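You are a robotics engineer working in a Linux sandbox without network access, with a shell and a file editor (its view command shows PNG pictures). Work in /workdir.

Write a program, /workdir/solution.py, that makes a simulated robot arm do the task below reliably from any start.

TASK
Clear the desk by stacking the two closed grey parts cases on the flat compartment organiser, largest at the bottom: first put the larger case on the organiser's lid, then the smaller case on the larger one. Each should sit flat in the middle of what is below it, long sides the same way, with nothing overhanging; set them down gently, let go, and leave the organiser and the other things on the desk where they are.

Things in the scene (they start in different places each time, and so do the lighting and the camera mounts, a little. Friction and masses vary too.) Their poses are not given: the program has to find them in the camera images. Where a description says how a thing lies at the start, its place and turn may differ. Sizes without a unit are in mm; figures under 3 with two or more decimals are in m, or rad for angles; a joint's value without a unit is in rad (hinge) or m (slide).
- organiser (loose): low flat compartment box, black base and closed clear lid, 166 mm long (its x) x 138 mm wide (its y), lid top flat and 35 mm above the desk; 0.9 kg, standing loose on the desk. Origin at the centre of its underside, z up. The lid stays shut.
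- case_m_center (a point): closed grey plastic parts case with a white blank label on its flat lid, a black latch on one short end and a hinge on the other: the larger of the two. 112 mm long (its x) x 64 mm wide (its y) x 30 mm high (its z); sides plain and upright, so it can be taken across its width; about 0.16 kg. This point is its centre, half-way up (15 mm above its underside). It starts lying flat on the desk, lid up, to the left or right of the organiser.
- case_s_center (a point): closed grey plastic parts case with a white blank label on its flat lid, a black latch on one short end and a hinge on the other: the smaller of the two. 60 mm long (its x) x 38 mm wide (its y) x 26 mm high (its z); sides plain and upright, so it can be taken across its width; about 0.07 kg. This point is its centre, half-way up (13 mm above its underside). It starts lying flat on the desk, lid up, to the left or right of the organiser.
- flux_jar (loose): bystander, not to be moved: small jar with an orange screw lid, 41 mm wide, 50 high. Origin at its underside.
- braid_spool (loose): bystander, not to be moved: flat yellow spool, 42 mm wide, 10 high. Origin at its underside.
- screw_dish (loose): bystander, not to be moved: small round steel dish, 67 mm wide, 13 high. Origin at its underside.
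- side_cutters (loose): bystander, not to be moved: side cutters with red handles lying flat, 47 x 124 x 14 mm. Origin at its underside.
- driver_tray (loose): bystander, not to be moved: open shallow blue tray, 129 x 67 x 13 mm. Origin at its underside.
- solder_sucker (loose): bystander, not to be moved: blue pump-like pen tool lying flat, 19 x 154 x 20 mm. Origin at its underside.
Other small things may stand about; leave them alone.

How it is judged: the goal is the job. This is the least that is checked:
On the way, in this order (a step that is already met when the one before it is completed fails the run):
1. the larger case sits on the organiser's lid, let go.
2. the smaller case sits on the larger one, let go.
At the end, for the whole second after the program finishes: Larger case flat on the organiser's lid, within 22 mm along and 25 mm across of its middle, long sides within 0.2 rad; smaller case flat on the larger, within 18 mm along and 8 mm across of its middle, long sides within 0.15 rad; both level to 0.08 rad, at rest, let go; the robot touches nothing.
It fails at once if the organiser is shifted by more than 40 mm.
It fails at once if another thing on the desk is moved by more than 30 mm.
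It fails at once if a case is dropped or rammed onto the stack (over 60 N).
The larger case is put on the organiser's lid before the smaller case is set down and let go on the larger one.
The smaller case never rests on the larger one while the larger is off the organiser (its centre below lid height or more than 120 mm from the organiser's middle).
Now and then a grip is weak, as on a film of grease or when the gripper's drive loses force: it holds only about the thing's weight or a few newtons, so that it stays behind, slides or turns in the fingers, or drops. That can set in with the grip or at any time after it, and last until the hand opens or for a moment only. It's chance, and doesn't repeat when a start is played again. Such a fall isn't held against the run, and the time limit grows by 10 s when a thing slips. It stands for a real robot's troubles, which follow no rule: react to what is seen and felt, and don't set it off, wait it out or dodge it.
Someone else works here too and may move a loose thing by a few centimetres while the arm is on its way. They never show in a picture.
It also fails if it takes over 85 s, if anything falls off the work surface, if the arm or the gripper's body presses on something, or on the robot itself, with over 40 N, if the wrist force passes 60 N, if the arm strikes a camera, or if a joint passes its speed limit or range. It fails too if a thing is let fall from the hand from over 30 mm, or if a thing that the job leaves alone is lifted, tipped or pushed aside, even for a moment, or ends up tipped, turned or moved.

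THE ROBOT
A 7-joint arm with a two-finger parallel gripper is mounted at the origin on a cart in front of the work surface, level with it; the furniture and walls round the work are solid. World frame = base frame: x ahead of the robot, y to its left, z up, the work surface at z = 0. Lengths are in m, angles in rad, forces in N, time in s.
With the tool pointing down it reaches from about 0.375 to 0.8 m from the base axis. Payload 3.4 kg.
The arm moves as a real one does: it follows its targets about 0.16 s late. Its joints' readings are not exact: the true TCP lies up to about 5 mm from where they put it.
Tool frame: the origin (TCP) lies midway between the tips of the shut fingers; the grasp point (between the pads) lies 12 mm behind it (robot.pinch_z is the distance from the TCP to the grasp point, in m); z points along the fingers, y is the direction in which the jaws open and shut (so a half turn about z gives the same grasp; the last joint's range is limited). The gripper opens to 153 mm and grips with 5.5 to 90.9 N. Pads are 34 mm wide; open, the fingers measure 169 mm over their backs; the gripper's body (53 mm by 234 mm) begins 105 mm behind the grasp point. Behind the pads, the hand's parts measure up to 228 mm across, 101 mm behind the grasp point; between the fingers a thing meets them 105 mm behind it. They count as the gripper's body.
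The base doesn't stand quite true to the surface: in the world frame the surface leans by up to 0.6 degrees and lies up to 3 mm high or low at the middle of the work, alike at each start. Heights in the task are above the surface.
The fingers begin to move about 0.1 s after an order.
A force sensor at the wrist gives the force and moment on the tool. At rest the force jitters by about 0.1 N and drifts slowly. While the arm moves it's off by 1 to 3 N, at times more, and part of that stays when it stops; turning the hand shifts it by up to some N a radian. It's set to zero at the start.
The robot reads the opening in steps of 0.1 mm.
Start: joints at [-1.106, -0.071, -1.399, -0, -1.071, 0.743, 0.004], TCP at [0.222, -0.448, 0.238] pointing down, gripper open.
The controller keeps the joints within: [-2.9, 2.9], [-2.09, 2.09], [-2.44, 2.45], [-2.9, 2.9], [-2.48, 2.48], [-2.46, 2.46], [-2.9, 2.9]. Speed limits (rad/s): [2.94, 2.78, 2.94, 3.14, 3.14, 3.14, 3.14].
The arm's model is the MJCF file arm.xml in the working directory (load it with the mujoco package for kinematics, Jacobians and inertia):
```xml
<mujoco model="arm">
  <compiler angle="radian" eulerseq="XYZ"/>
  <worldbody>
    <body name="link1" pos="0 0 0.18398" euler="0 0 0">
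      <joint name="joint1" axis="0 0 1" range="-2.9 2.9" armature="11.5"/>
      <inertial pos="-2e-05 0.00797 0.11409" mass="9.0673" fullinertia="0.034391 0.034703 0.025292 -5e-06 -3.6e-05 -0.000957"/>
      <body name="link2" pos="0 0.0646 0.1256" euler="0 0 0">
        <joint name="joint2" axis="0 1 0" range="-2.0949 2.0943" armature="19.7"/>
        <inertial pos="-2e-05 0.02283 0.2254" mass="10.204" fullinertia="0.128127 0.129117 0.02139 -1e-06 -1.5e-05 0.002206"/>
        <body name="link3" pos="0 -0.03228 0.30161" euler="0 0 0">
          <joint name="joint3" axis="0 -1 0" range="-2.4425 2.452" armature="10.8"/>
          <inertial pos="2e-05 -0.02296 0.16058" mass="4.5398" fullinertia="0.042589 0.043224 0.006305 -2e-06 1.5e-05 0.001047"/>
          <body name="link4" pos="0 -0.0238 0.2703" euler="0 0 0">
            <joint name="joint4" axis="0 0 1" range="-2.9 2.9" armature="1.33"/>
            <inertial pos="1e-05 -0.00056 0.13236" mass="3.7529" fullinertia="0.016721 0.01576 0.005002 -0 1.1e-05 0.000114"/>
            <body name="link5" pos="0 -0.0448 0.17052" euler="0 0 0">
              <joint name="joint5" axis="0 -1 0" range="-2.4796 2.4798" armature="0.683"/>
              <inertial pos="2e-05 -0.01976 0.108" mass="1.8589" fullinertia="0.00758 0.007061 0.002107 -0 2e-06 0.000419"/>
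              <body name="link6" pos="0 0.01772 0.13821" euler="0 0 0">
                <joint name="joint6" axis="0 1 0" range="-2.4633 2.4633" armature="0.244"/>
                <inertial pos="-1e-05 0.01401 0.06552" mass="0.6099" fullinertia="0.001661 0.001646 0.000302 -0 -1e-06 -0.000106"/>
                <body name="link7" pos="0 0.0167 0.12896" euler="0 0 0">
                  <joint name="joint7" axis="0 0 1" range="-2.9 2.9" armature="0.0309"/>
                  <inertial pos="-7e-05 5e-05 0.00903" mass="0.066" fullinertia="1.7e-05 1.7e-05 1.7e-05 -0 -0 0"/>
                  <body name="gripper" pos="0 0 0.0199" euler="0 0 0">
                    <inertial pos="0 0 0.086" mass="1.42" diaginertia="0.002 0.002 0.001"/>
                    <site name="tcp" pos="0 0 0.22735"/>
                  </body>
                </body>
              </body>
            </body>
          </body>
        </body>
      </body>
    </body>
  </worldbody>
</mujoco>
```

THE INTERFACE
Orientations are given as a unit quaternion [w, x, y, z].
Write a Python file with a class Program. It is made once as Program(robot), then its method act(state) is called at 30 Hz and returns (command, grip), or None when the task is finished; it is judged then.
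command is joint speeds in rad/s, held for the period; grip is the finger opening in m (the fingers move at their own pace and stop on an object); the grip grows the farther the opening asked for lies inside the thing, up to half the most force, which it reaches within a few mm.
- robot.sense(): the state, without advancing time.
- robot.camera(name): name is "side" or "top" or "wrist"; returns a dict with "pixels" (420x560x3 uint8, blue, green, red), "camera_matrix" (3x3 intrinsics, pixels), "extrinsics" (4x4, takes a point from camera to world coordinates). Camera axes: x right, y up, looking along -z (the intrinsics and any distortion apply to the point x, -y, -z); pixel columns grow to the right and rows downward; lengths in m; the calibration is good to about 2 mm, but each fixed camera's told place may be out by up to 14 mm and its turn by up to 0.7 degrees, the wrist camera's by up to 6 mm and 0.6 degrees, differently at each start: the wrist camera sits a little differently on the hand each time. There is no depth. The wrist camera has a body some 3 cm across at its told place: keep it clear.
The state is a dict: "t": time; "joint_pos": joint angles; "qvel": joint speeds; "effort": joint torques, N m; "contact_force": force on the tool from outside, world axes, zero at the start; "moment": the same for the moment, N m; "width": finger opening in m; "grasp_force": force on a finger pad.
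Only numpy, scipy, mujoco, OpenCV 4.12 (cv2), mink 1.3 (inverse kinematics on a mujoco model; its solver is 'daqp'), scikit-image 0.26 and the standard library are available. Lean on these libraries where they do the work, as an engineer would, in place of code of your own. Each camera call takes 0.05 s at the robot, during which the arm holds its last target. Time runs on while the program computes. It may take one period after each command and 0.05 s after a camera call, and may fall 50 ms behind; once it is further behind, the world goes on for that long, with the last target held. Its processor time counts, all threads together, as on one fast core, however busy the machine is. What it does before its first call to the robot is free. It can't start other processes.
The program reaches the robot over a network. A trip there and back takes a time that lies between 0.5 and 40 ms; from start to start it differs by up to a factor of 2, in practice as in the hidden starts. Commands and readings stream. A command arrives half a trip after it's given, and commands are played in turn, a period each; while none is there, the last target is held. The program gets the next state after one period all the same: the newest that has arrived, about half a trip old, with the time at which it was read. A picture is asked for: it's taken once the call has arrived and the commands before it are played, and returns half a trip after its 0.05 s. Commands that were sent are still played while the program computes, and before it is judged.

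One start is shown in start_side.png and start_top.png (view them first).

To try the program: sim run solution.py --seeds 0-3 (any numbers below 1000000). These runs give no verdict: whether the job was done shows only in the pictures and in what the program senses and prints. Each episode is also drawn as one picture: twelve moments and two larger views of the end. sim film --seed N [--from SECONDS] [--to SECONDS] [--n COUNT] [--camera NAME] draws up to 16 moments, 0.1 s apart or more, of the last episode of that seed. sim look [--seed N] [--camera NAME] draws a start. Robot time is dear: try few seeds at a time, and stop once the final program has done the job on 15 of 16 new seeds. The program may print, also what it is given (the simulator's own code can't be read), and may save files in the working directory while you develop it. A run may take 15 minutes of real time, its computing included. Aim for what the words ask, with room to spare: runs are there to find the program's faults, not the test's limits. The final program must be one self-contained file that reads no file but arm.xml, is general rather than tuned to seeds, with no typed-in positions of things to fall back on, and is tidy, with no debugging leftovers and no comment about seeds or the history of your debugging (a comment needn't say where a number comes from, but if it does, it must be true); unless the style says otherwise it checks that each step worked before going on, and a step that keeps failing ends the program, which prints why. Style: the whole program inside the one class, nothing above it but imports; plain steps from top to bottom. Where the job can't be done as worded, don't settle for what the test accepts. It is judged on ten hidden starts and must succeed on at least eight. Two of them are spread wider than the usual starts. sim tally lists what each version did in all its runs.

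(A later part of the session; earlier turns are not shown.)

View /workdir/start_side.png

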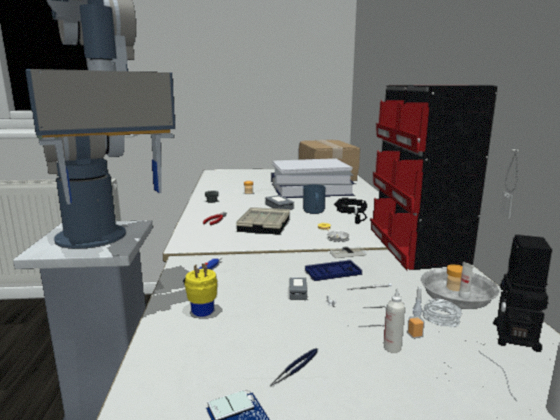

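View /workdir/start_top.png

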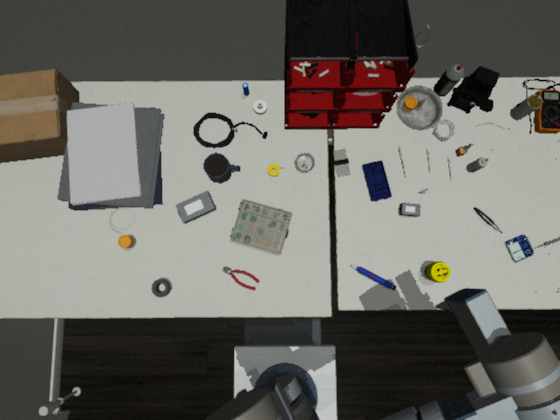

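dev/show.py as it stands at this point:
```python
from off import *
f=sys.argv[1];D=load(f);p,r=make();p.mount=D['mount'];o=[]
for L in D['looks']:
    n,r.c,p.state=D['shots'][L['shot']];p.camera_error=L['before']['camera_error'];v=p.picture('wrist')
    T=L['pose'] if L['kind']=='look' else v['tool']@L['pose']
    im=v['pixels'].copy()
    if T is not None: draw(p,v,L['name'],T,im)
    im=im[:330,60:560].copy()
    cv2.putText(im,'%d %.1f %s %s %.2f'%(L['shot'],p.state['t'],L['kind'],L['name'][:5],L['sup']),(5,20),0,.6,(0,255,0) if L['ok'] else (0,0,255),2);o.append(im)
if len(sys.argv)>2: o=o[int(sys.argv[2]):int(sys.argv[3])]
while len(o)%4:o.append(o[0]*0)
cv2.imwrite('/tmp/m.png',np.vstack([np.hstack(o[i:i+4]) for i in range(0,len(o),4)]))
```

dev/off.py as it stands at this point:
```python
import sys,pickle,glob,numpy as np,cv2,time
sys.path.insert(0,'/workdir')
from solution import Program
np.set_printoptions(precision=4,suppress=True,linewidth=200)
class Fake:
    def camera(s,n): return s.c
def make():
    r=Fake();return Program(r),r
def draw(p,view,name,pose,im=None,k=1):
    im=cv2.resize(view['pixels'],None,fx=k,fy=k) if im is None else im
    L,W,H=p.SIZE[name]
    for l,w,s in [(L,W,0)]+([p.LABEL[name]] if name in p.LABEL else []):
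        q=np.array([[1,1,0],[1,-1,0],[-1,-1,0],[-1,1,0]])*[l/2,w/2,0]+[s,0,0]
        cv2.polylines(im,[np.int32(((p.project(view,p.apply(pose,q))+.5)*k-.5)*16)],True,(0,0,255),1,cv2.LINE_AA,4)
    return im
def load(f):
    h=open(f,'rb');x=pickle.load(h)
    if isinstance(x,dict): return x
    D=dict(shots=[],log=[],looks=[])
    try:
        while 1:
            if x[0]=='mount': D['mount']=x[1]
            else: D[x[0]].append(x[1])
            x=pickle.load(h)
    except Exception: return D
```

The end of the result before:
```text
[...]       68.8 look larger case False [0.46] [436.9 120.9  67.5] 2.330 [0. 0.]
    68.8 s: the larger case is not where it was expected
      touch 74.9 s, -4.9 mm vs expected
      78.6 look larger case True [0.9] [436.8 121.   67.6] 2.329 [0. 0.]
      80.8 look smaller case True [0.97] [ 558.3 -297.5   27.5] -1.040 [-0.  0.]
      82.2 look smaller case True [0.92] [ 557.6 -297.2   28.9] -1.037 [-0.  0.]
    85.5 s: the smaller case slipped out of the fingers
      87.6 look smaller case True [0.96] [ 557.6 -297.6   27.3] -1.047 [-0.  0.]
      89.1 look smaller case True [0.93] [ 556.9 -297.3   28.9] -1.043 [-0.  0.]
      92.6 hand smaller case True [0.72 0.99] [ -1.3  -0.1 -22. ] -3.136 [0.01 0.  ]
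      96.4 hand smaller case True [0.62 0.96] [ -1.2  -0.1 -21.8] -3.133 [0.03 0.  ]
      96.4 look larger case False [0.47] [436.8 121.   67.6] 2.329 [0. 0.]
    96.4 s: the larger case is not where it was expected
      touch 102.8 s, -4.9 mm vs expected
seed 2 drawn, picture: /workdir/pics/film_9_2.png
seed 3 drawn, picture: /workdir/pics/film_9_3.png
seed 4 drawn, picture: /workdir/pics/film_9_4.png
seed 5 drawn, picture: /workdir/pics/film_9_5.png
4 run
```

```bash
cd /workdir; python dev/show.py data/r1799219055252817709.pkl 0 20; cp /tmp/m.png /tmp/a.png; python dev/show.py data/r1799219055268202189.pkl 10 30; cp /tmp/m.png /tmp/b.png;  python dev/show.py data/r1799219055088943449.pkl 8 20
```

View /tmp/a.png

View /tmp/b.png

View /tmp/m.png

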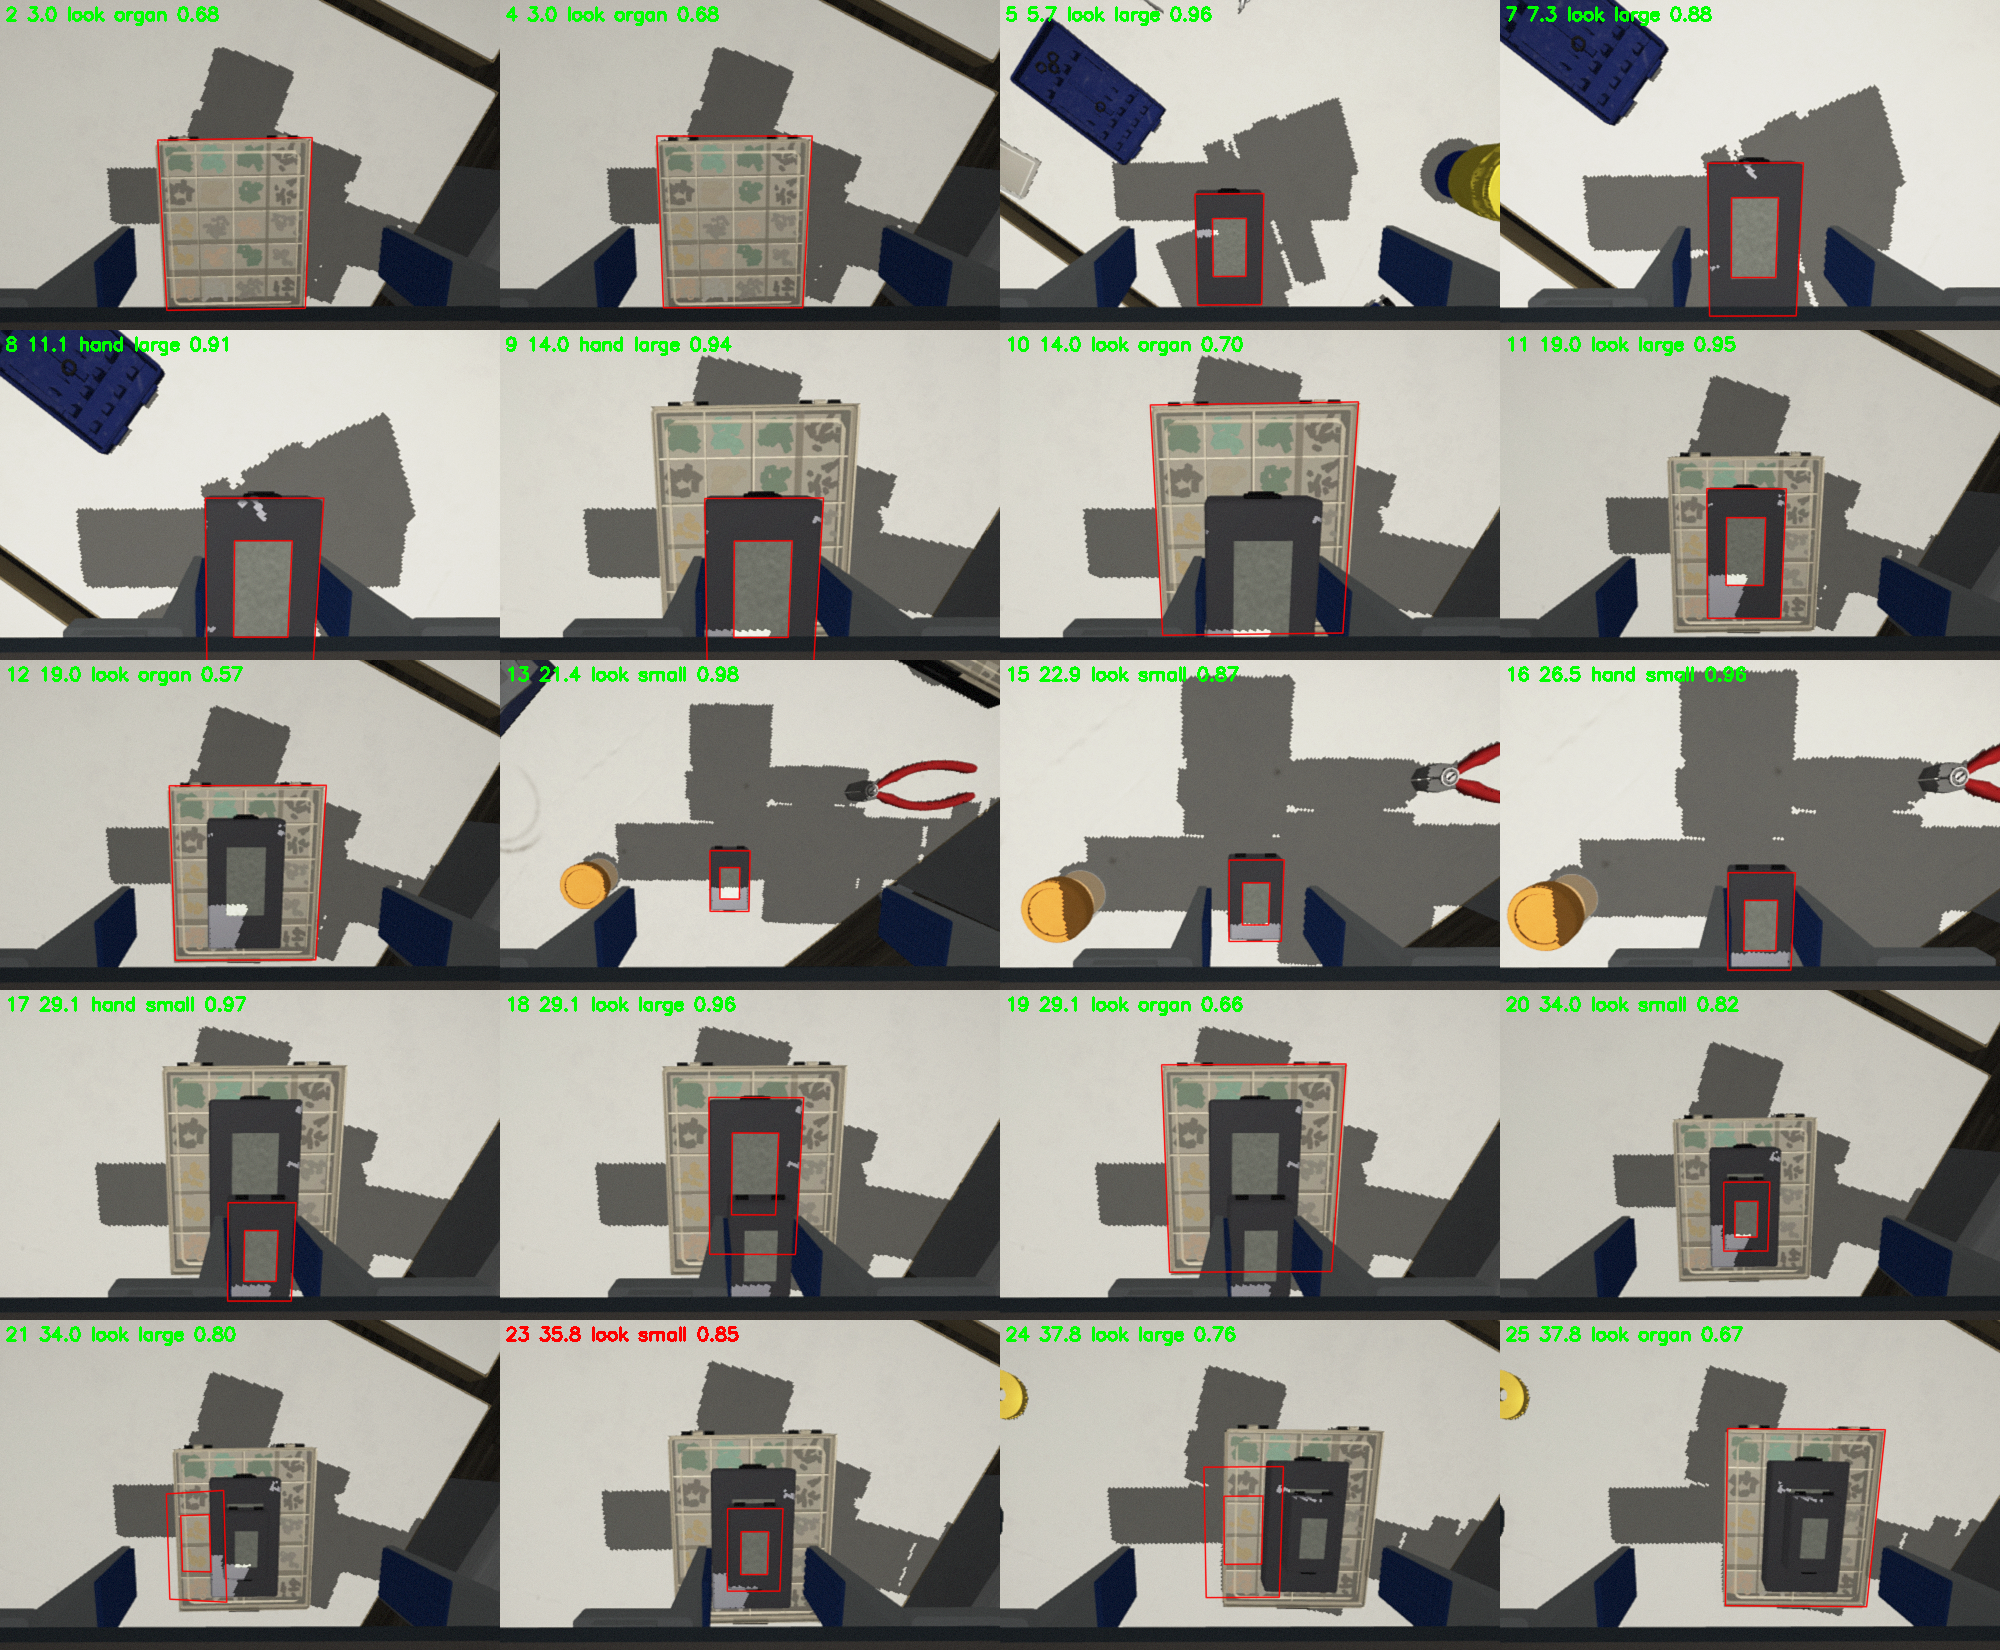

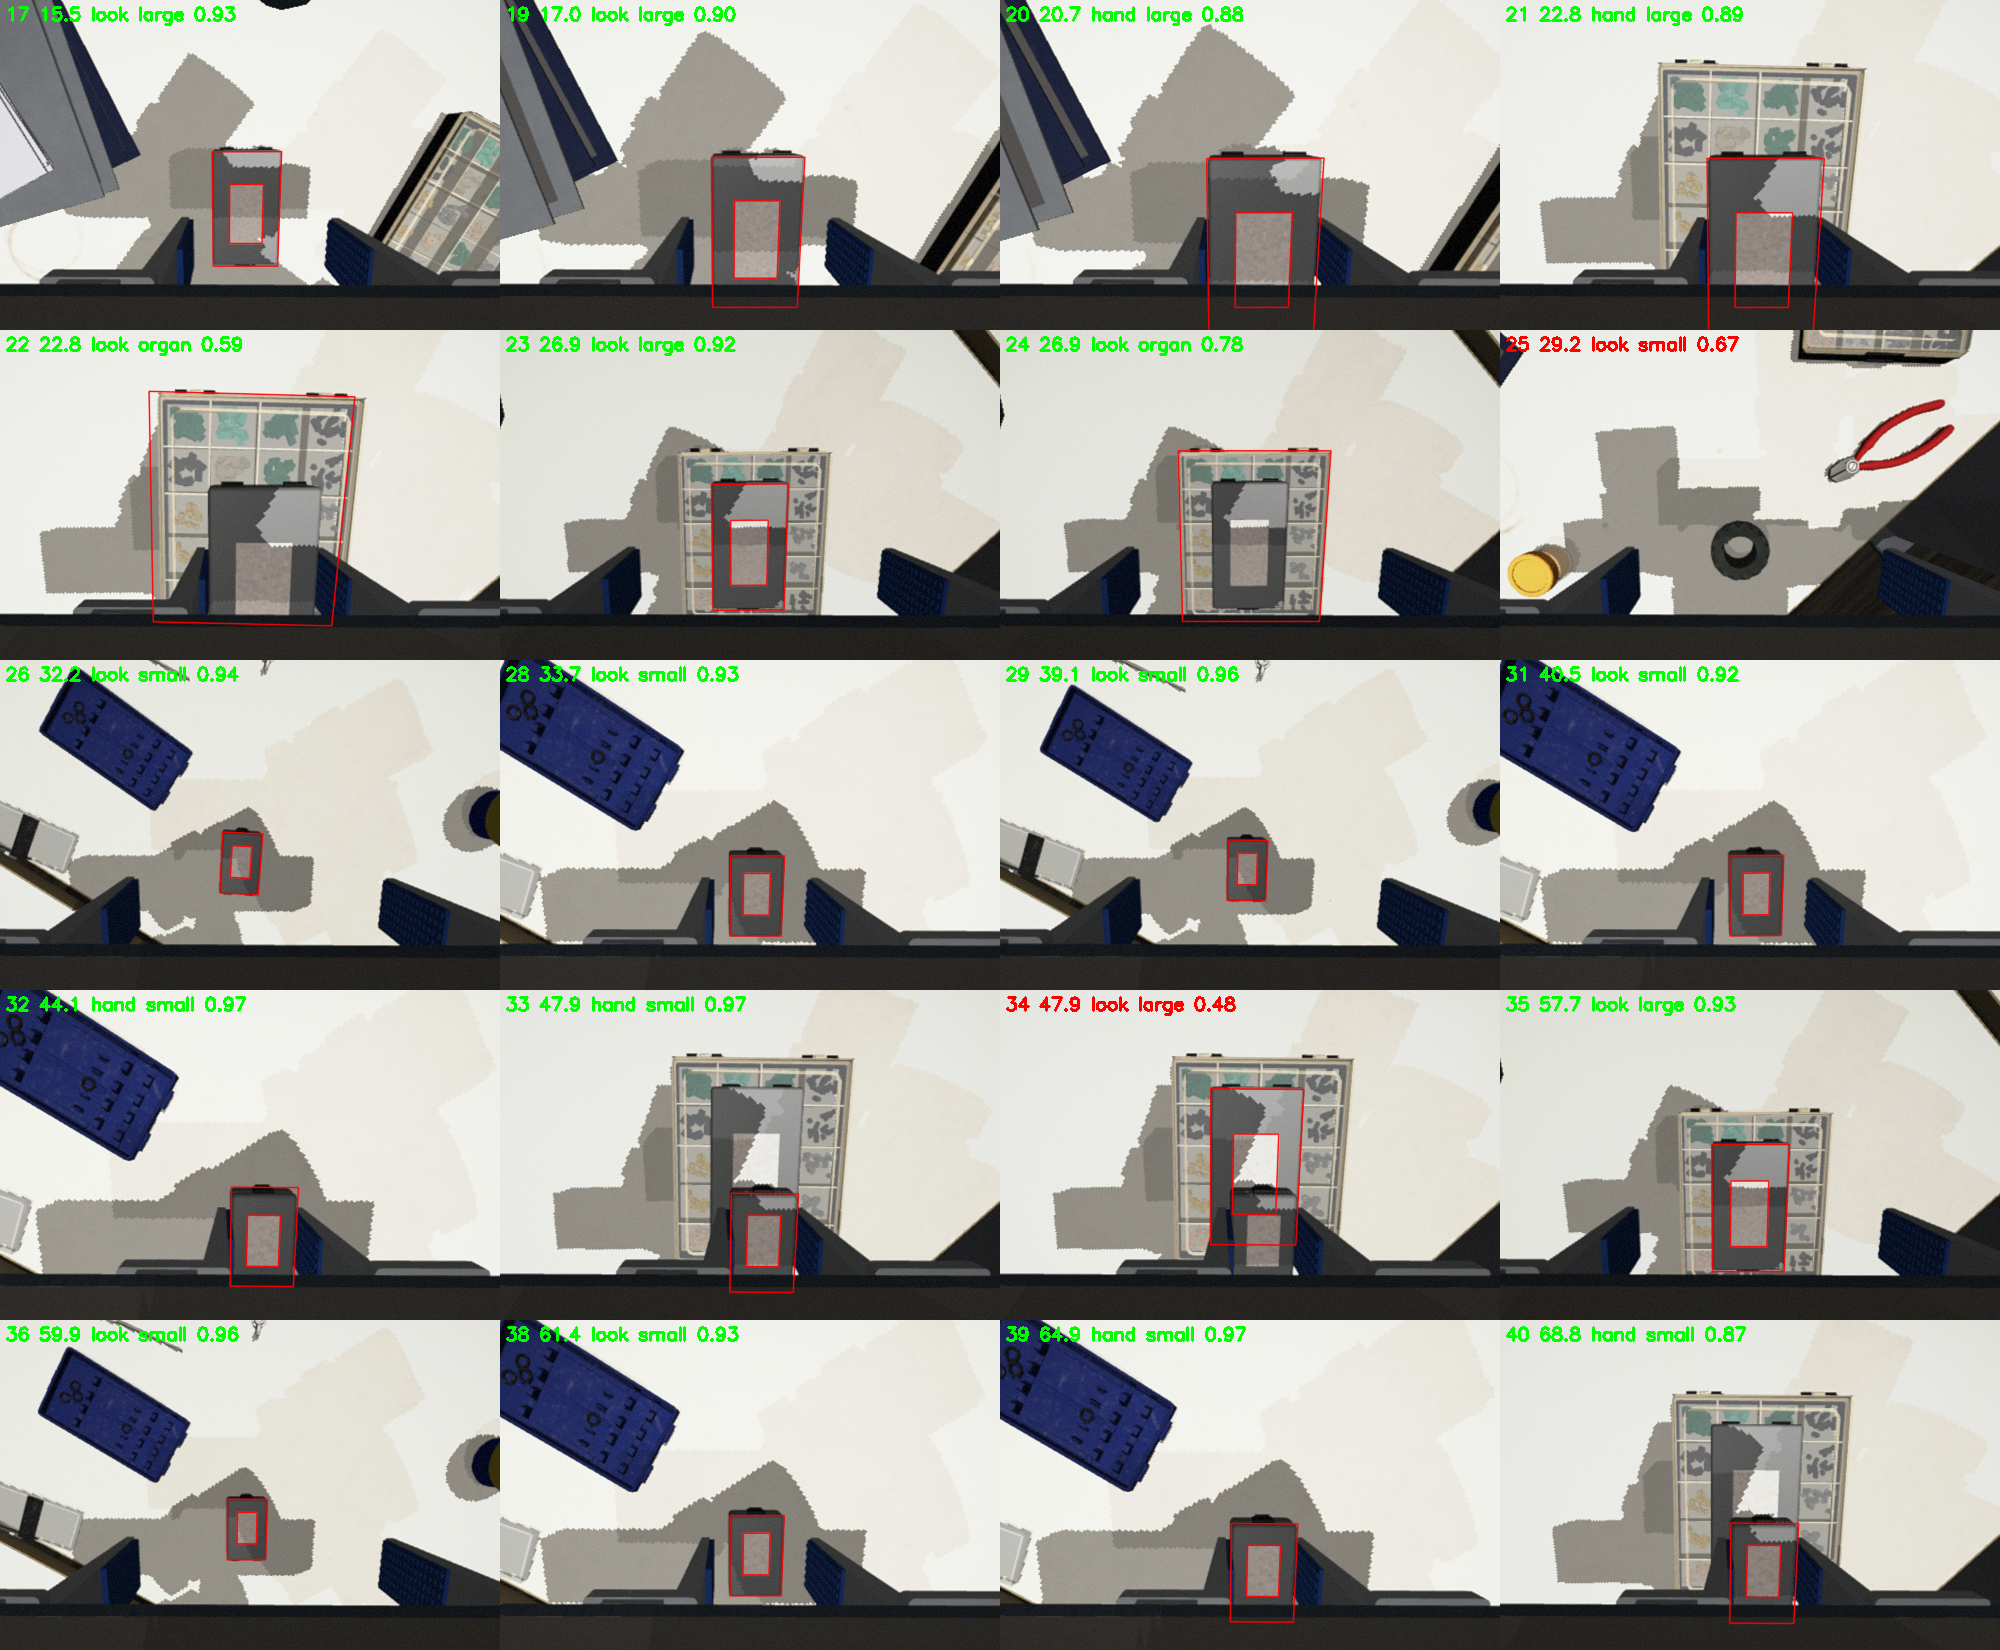

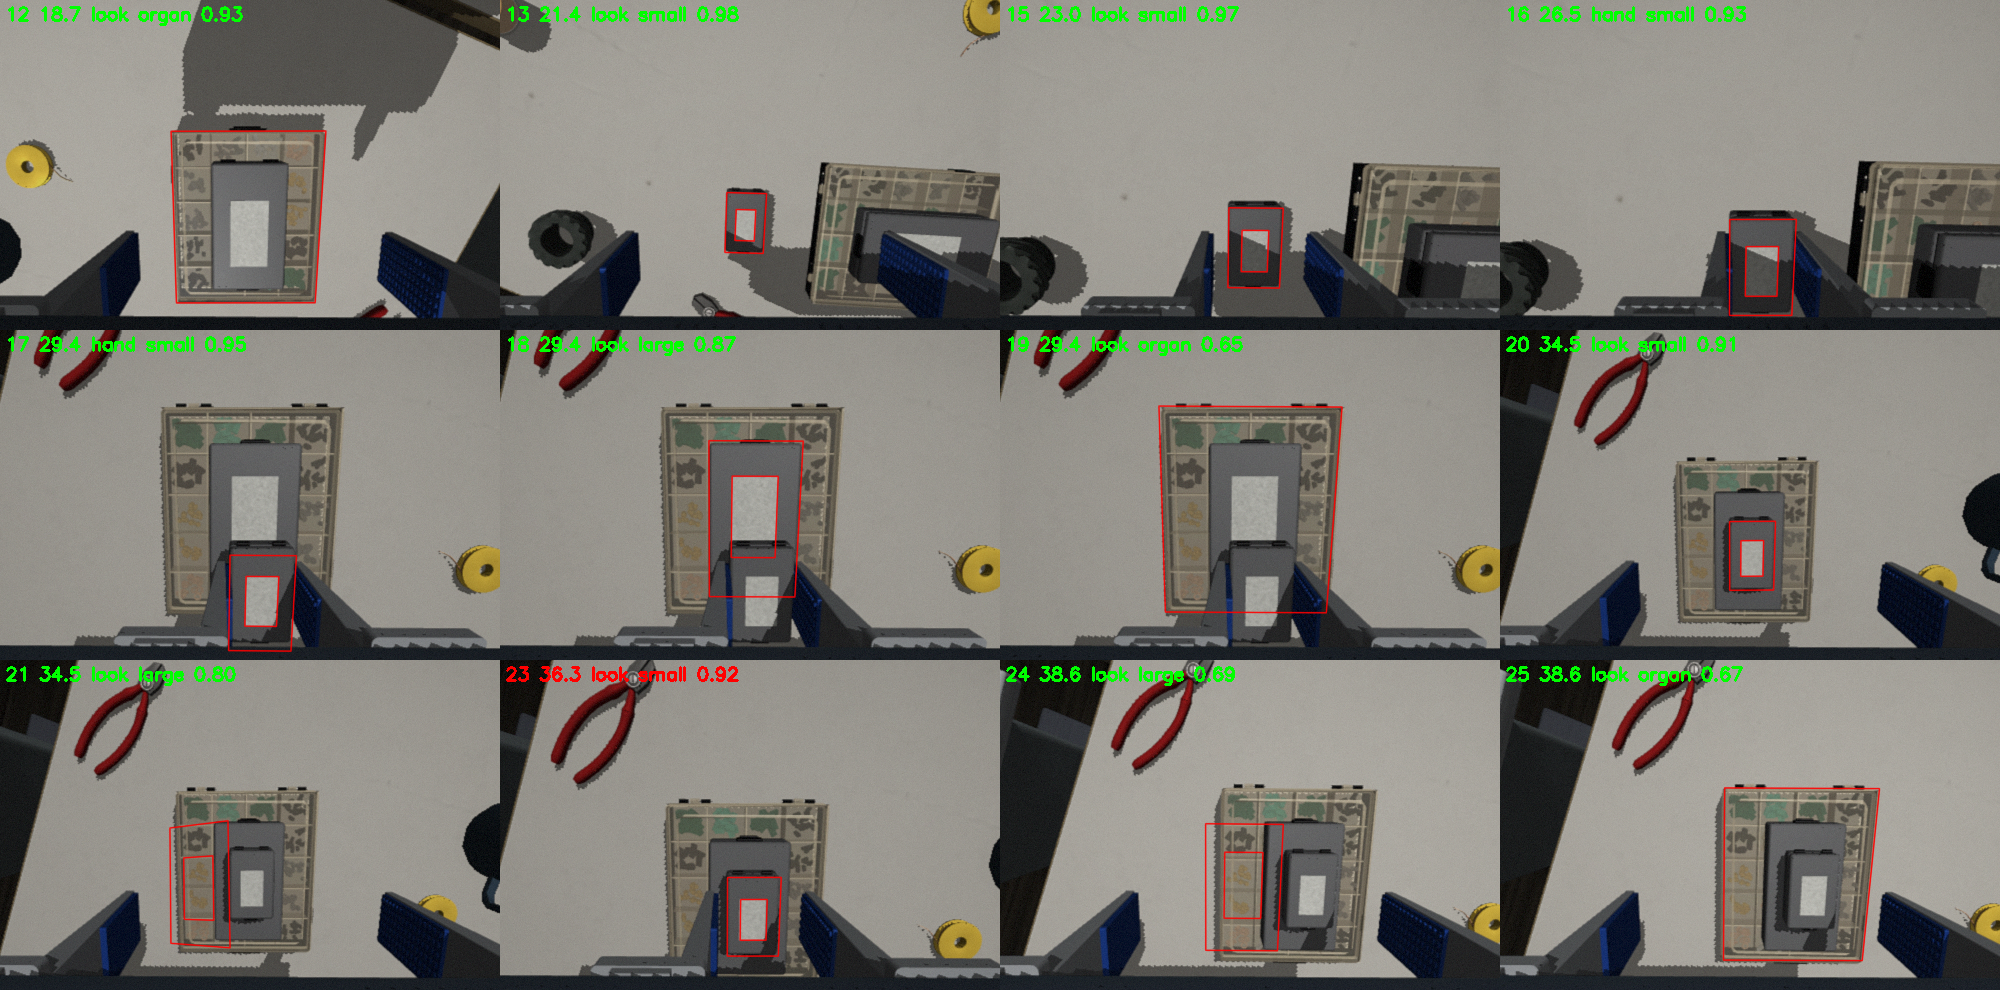

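```bash
cd /workdir; cat > dev/orgv.py <<'E'
from off import *
o=[]
for f in sorted(glob.glob('data/r*')):
    D=load(f);p,r=make();p.mount=D['mount']
    n,r.c,p.state=D['shots'][3];p.calibrate_wrist_camera()
    Ls=[L for L in D['looks'] if L['name']=='organiser'][1:3]
    for L in Ls:
        n,r.c,p.state=D['shots'][L['shot']];p.camera_error=L['before']['camera_error'];v=p.picture('wrist');T=L['pose'];res=.0004
        A=T@np.array([[res,0,-250*res],[0,-res,210*res],[0,0,0],[0,0,1]])
        im=cv2.warpPerspective(v['pixels'],v['matrix']@A,(500,420),flags=cv2.INTER_CUBIC|cv2.WARP_INVERSE_MAP)
        for a in(-1,1):
            for b in (-1,1): cv2.drawMarker(im,(int(250+a*.083/res),int(210+b*.069/res)),(0,0,255),0,14)
        o.append(im)
while len(o)%4:o.append(o[0]*0)
cv2.imwrite('/tmp/m.png',np.vstack([np.hstack(o[i:i+4]) for i in range(0,len(o),4)]))
E
python dev/orgv.py
```

View /tmp/m.png

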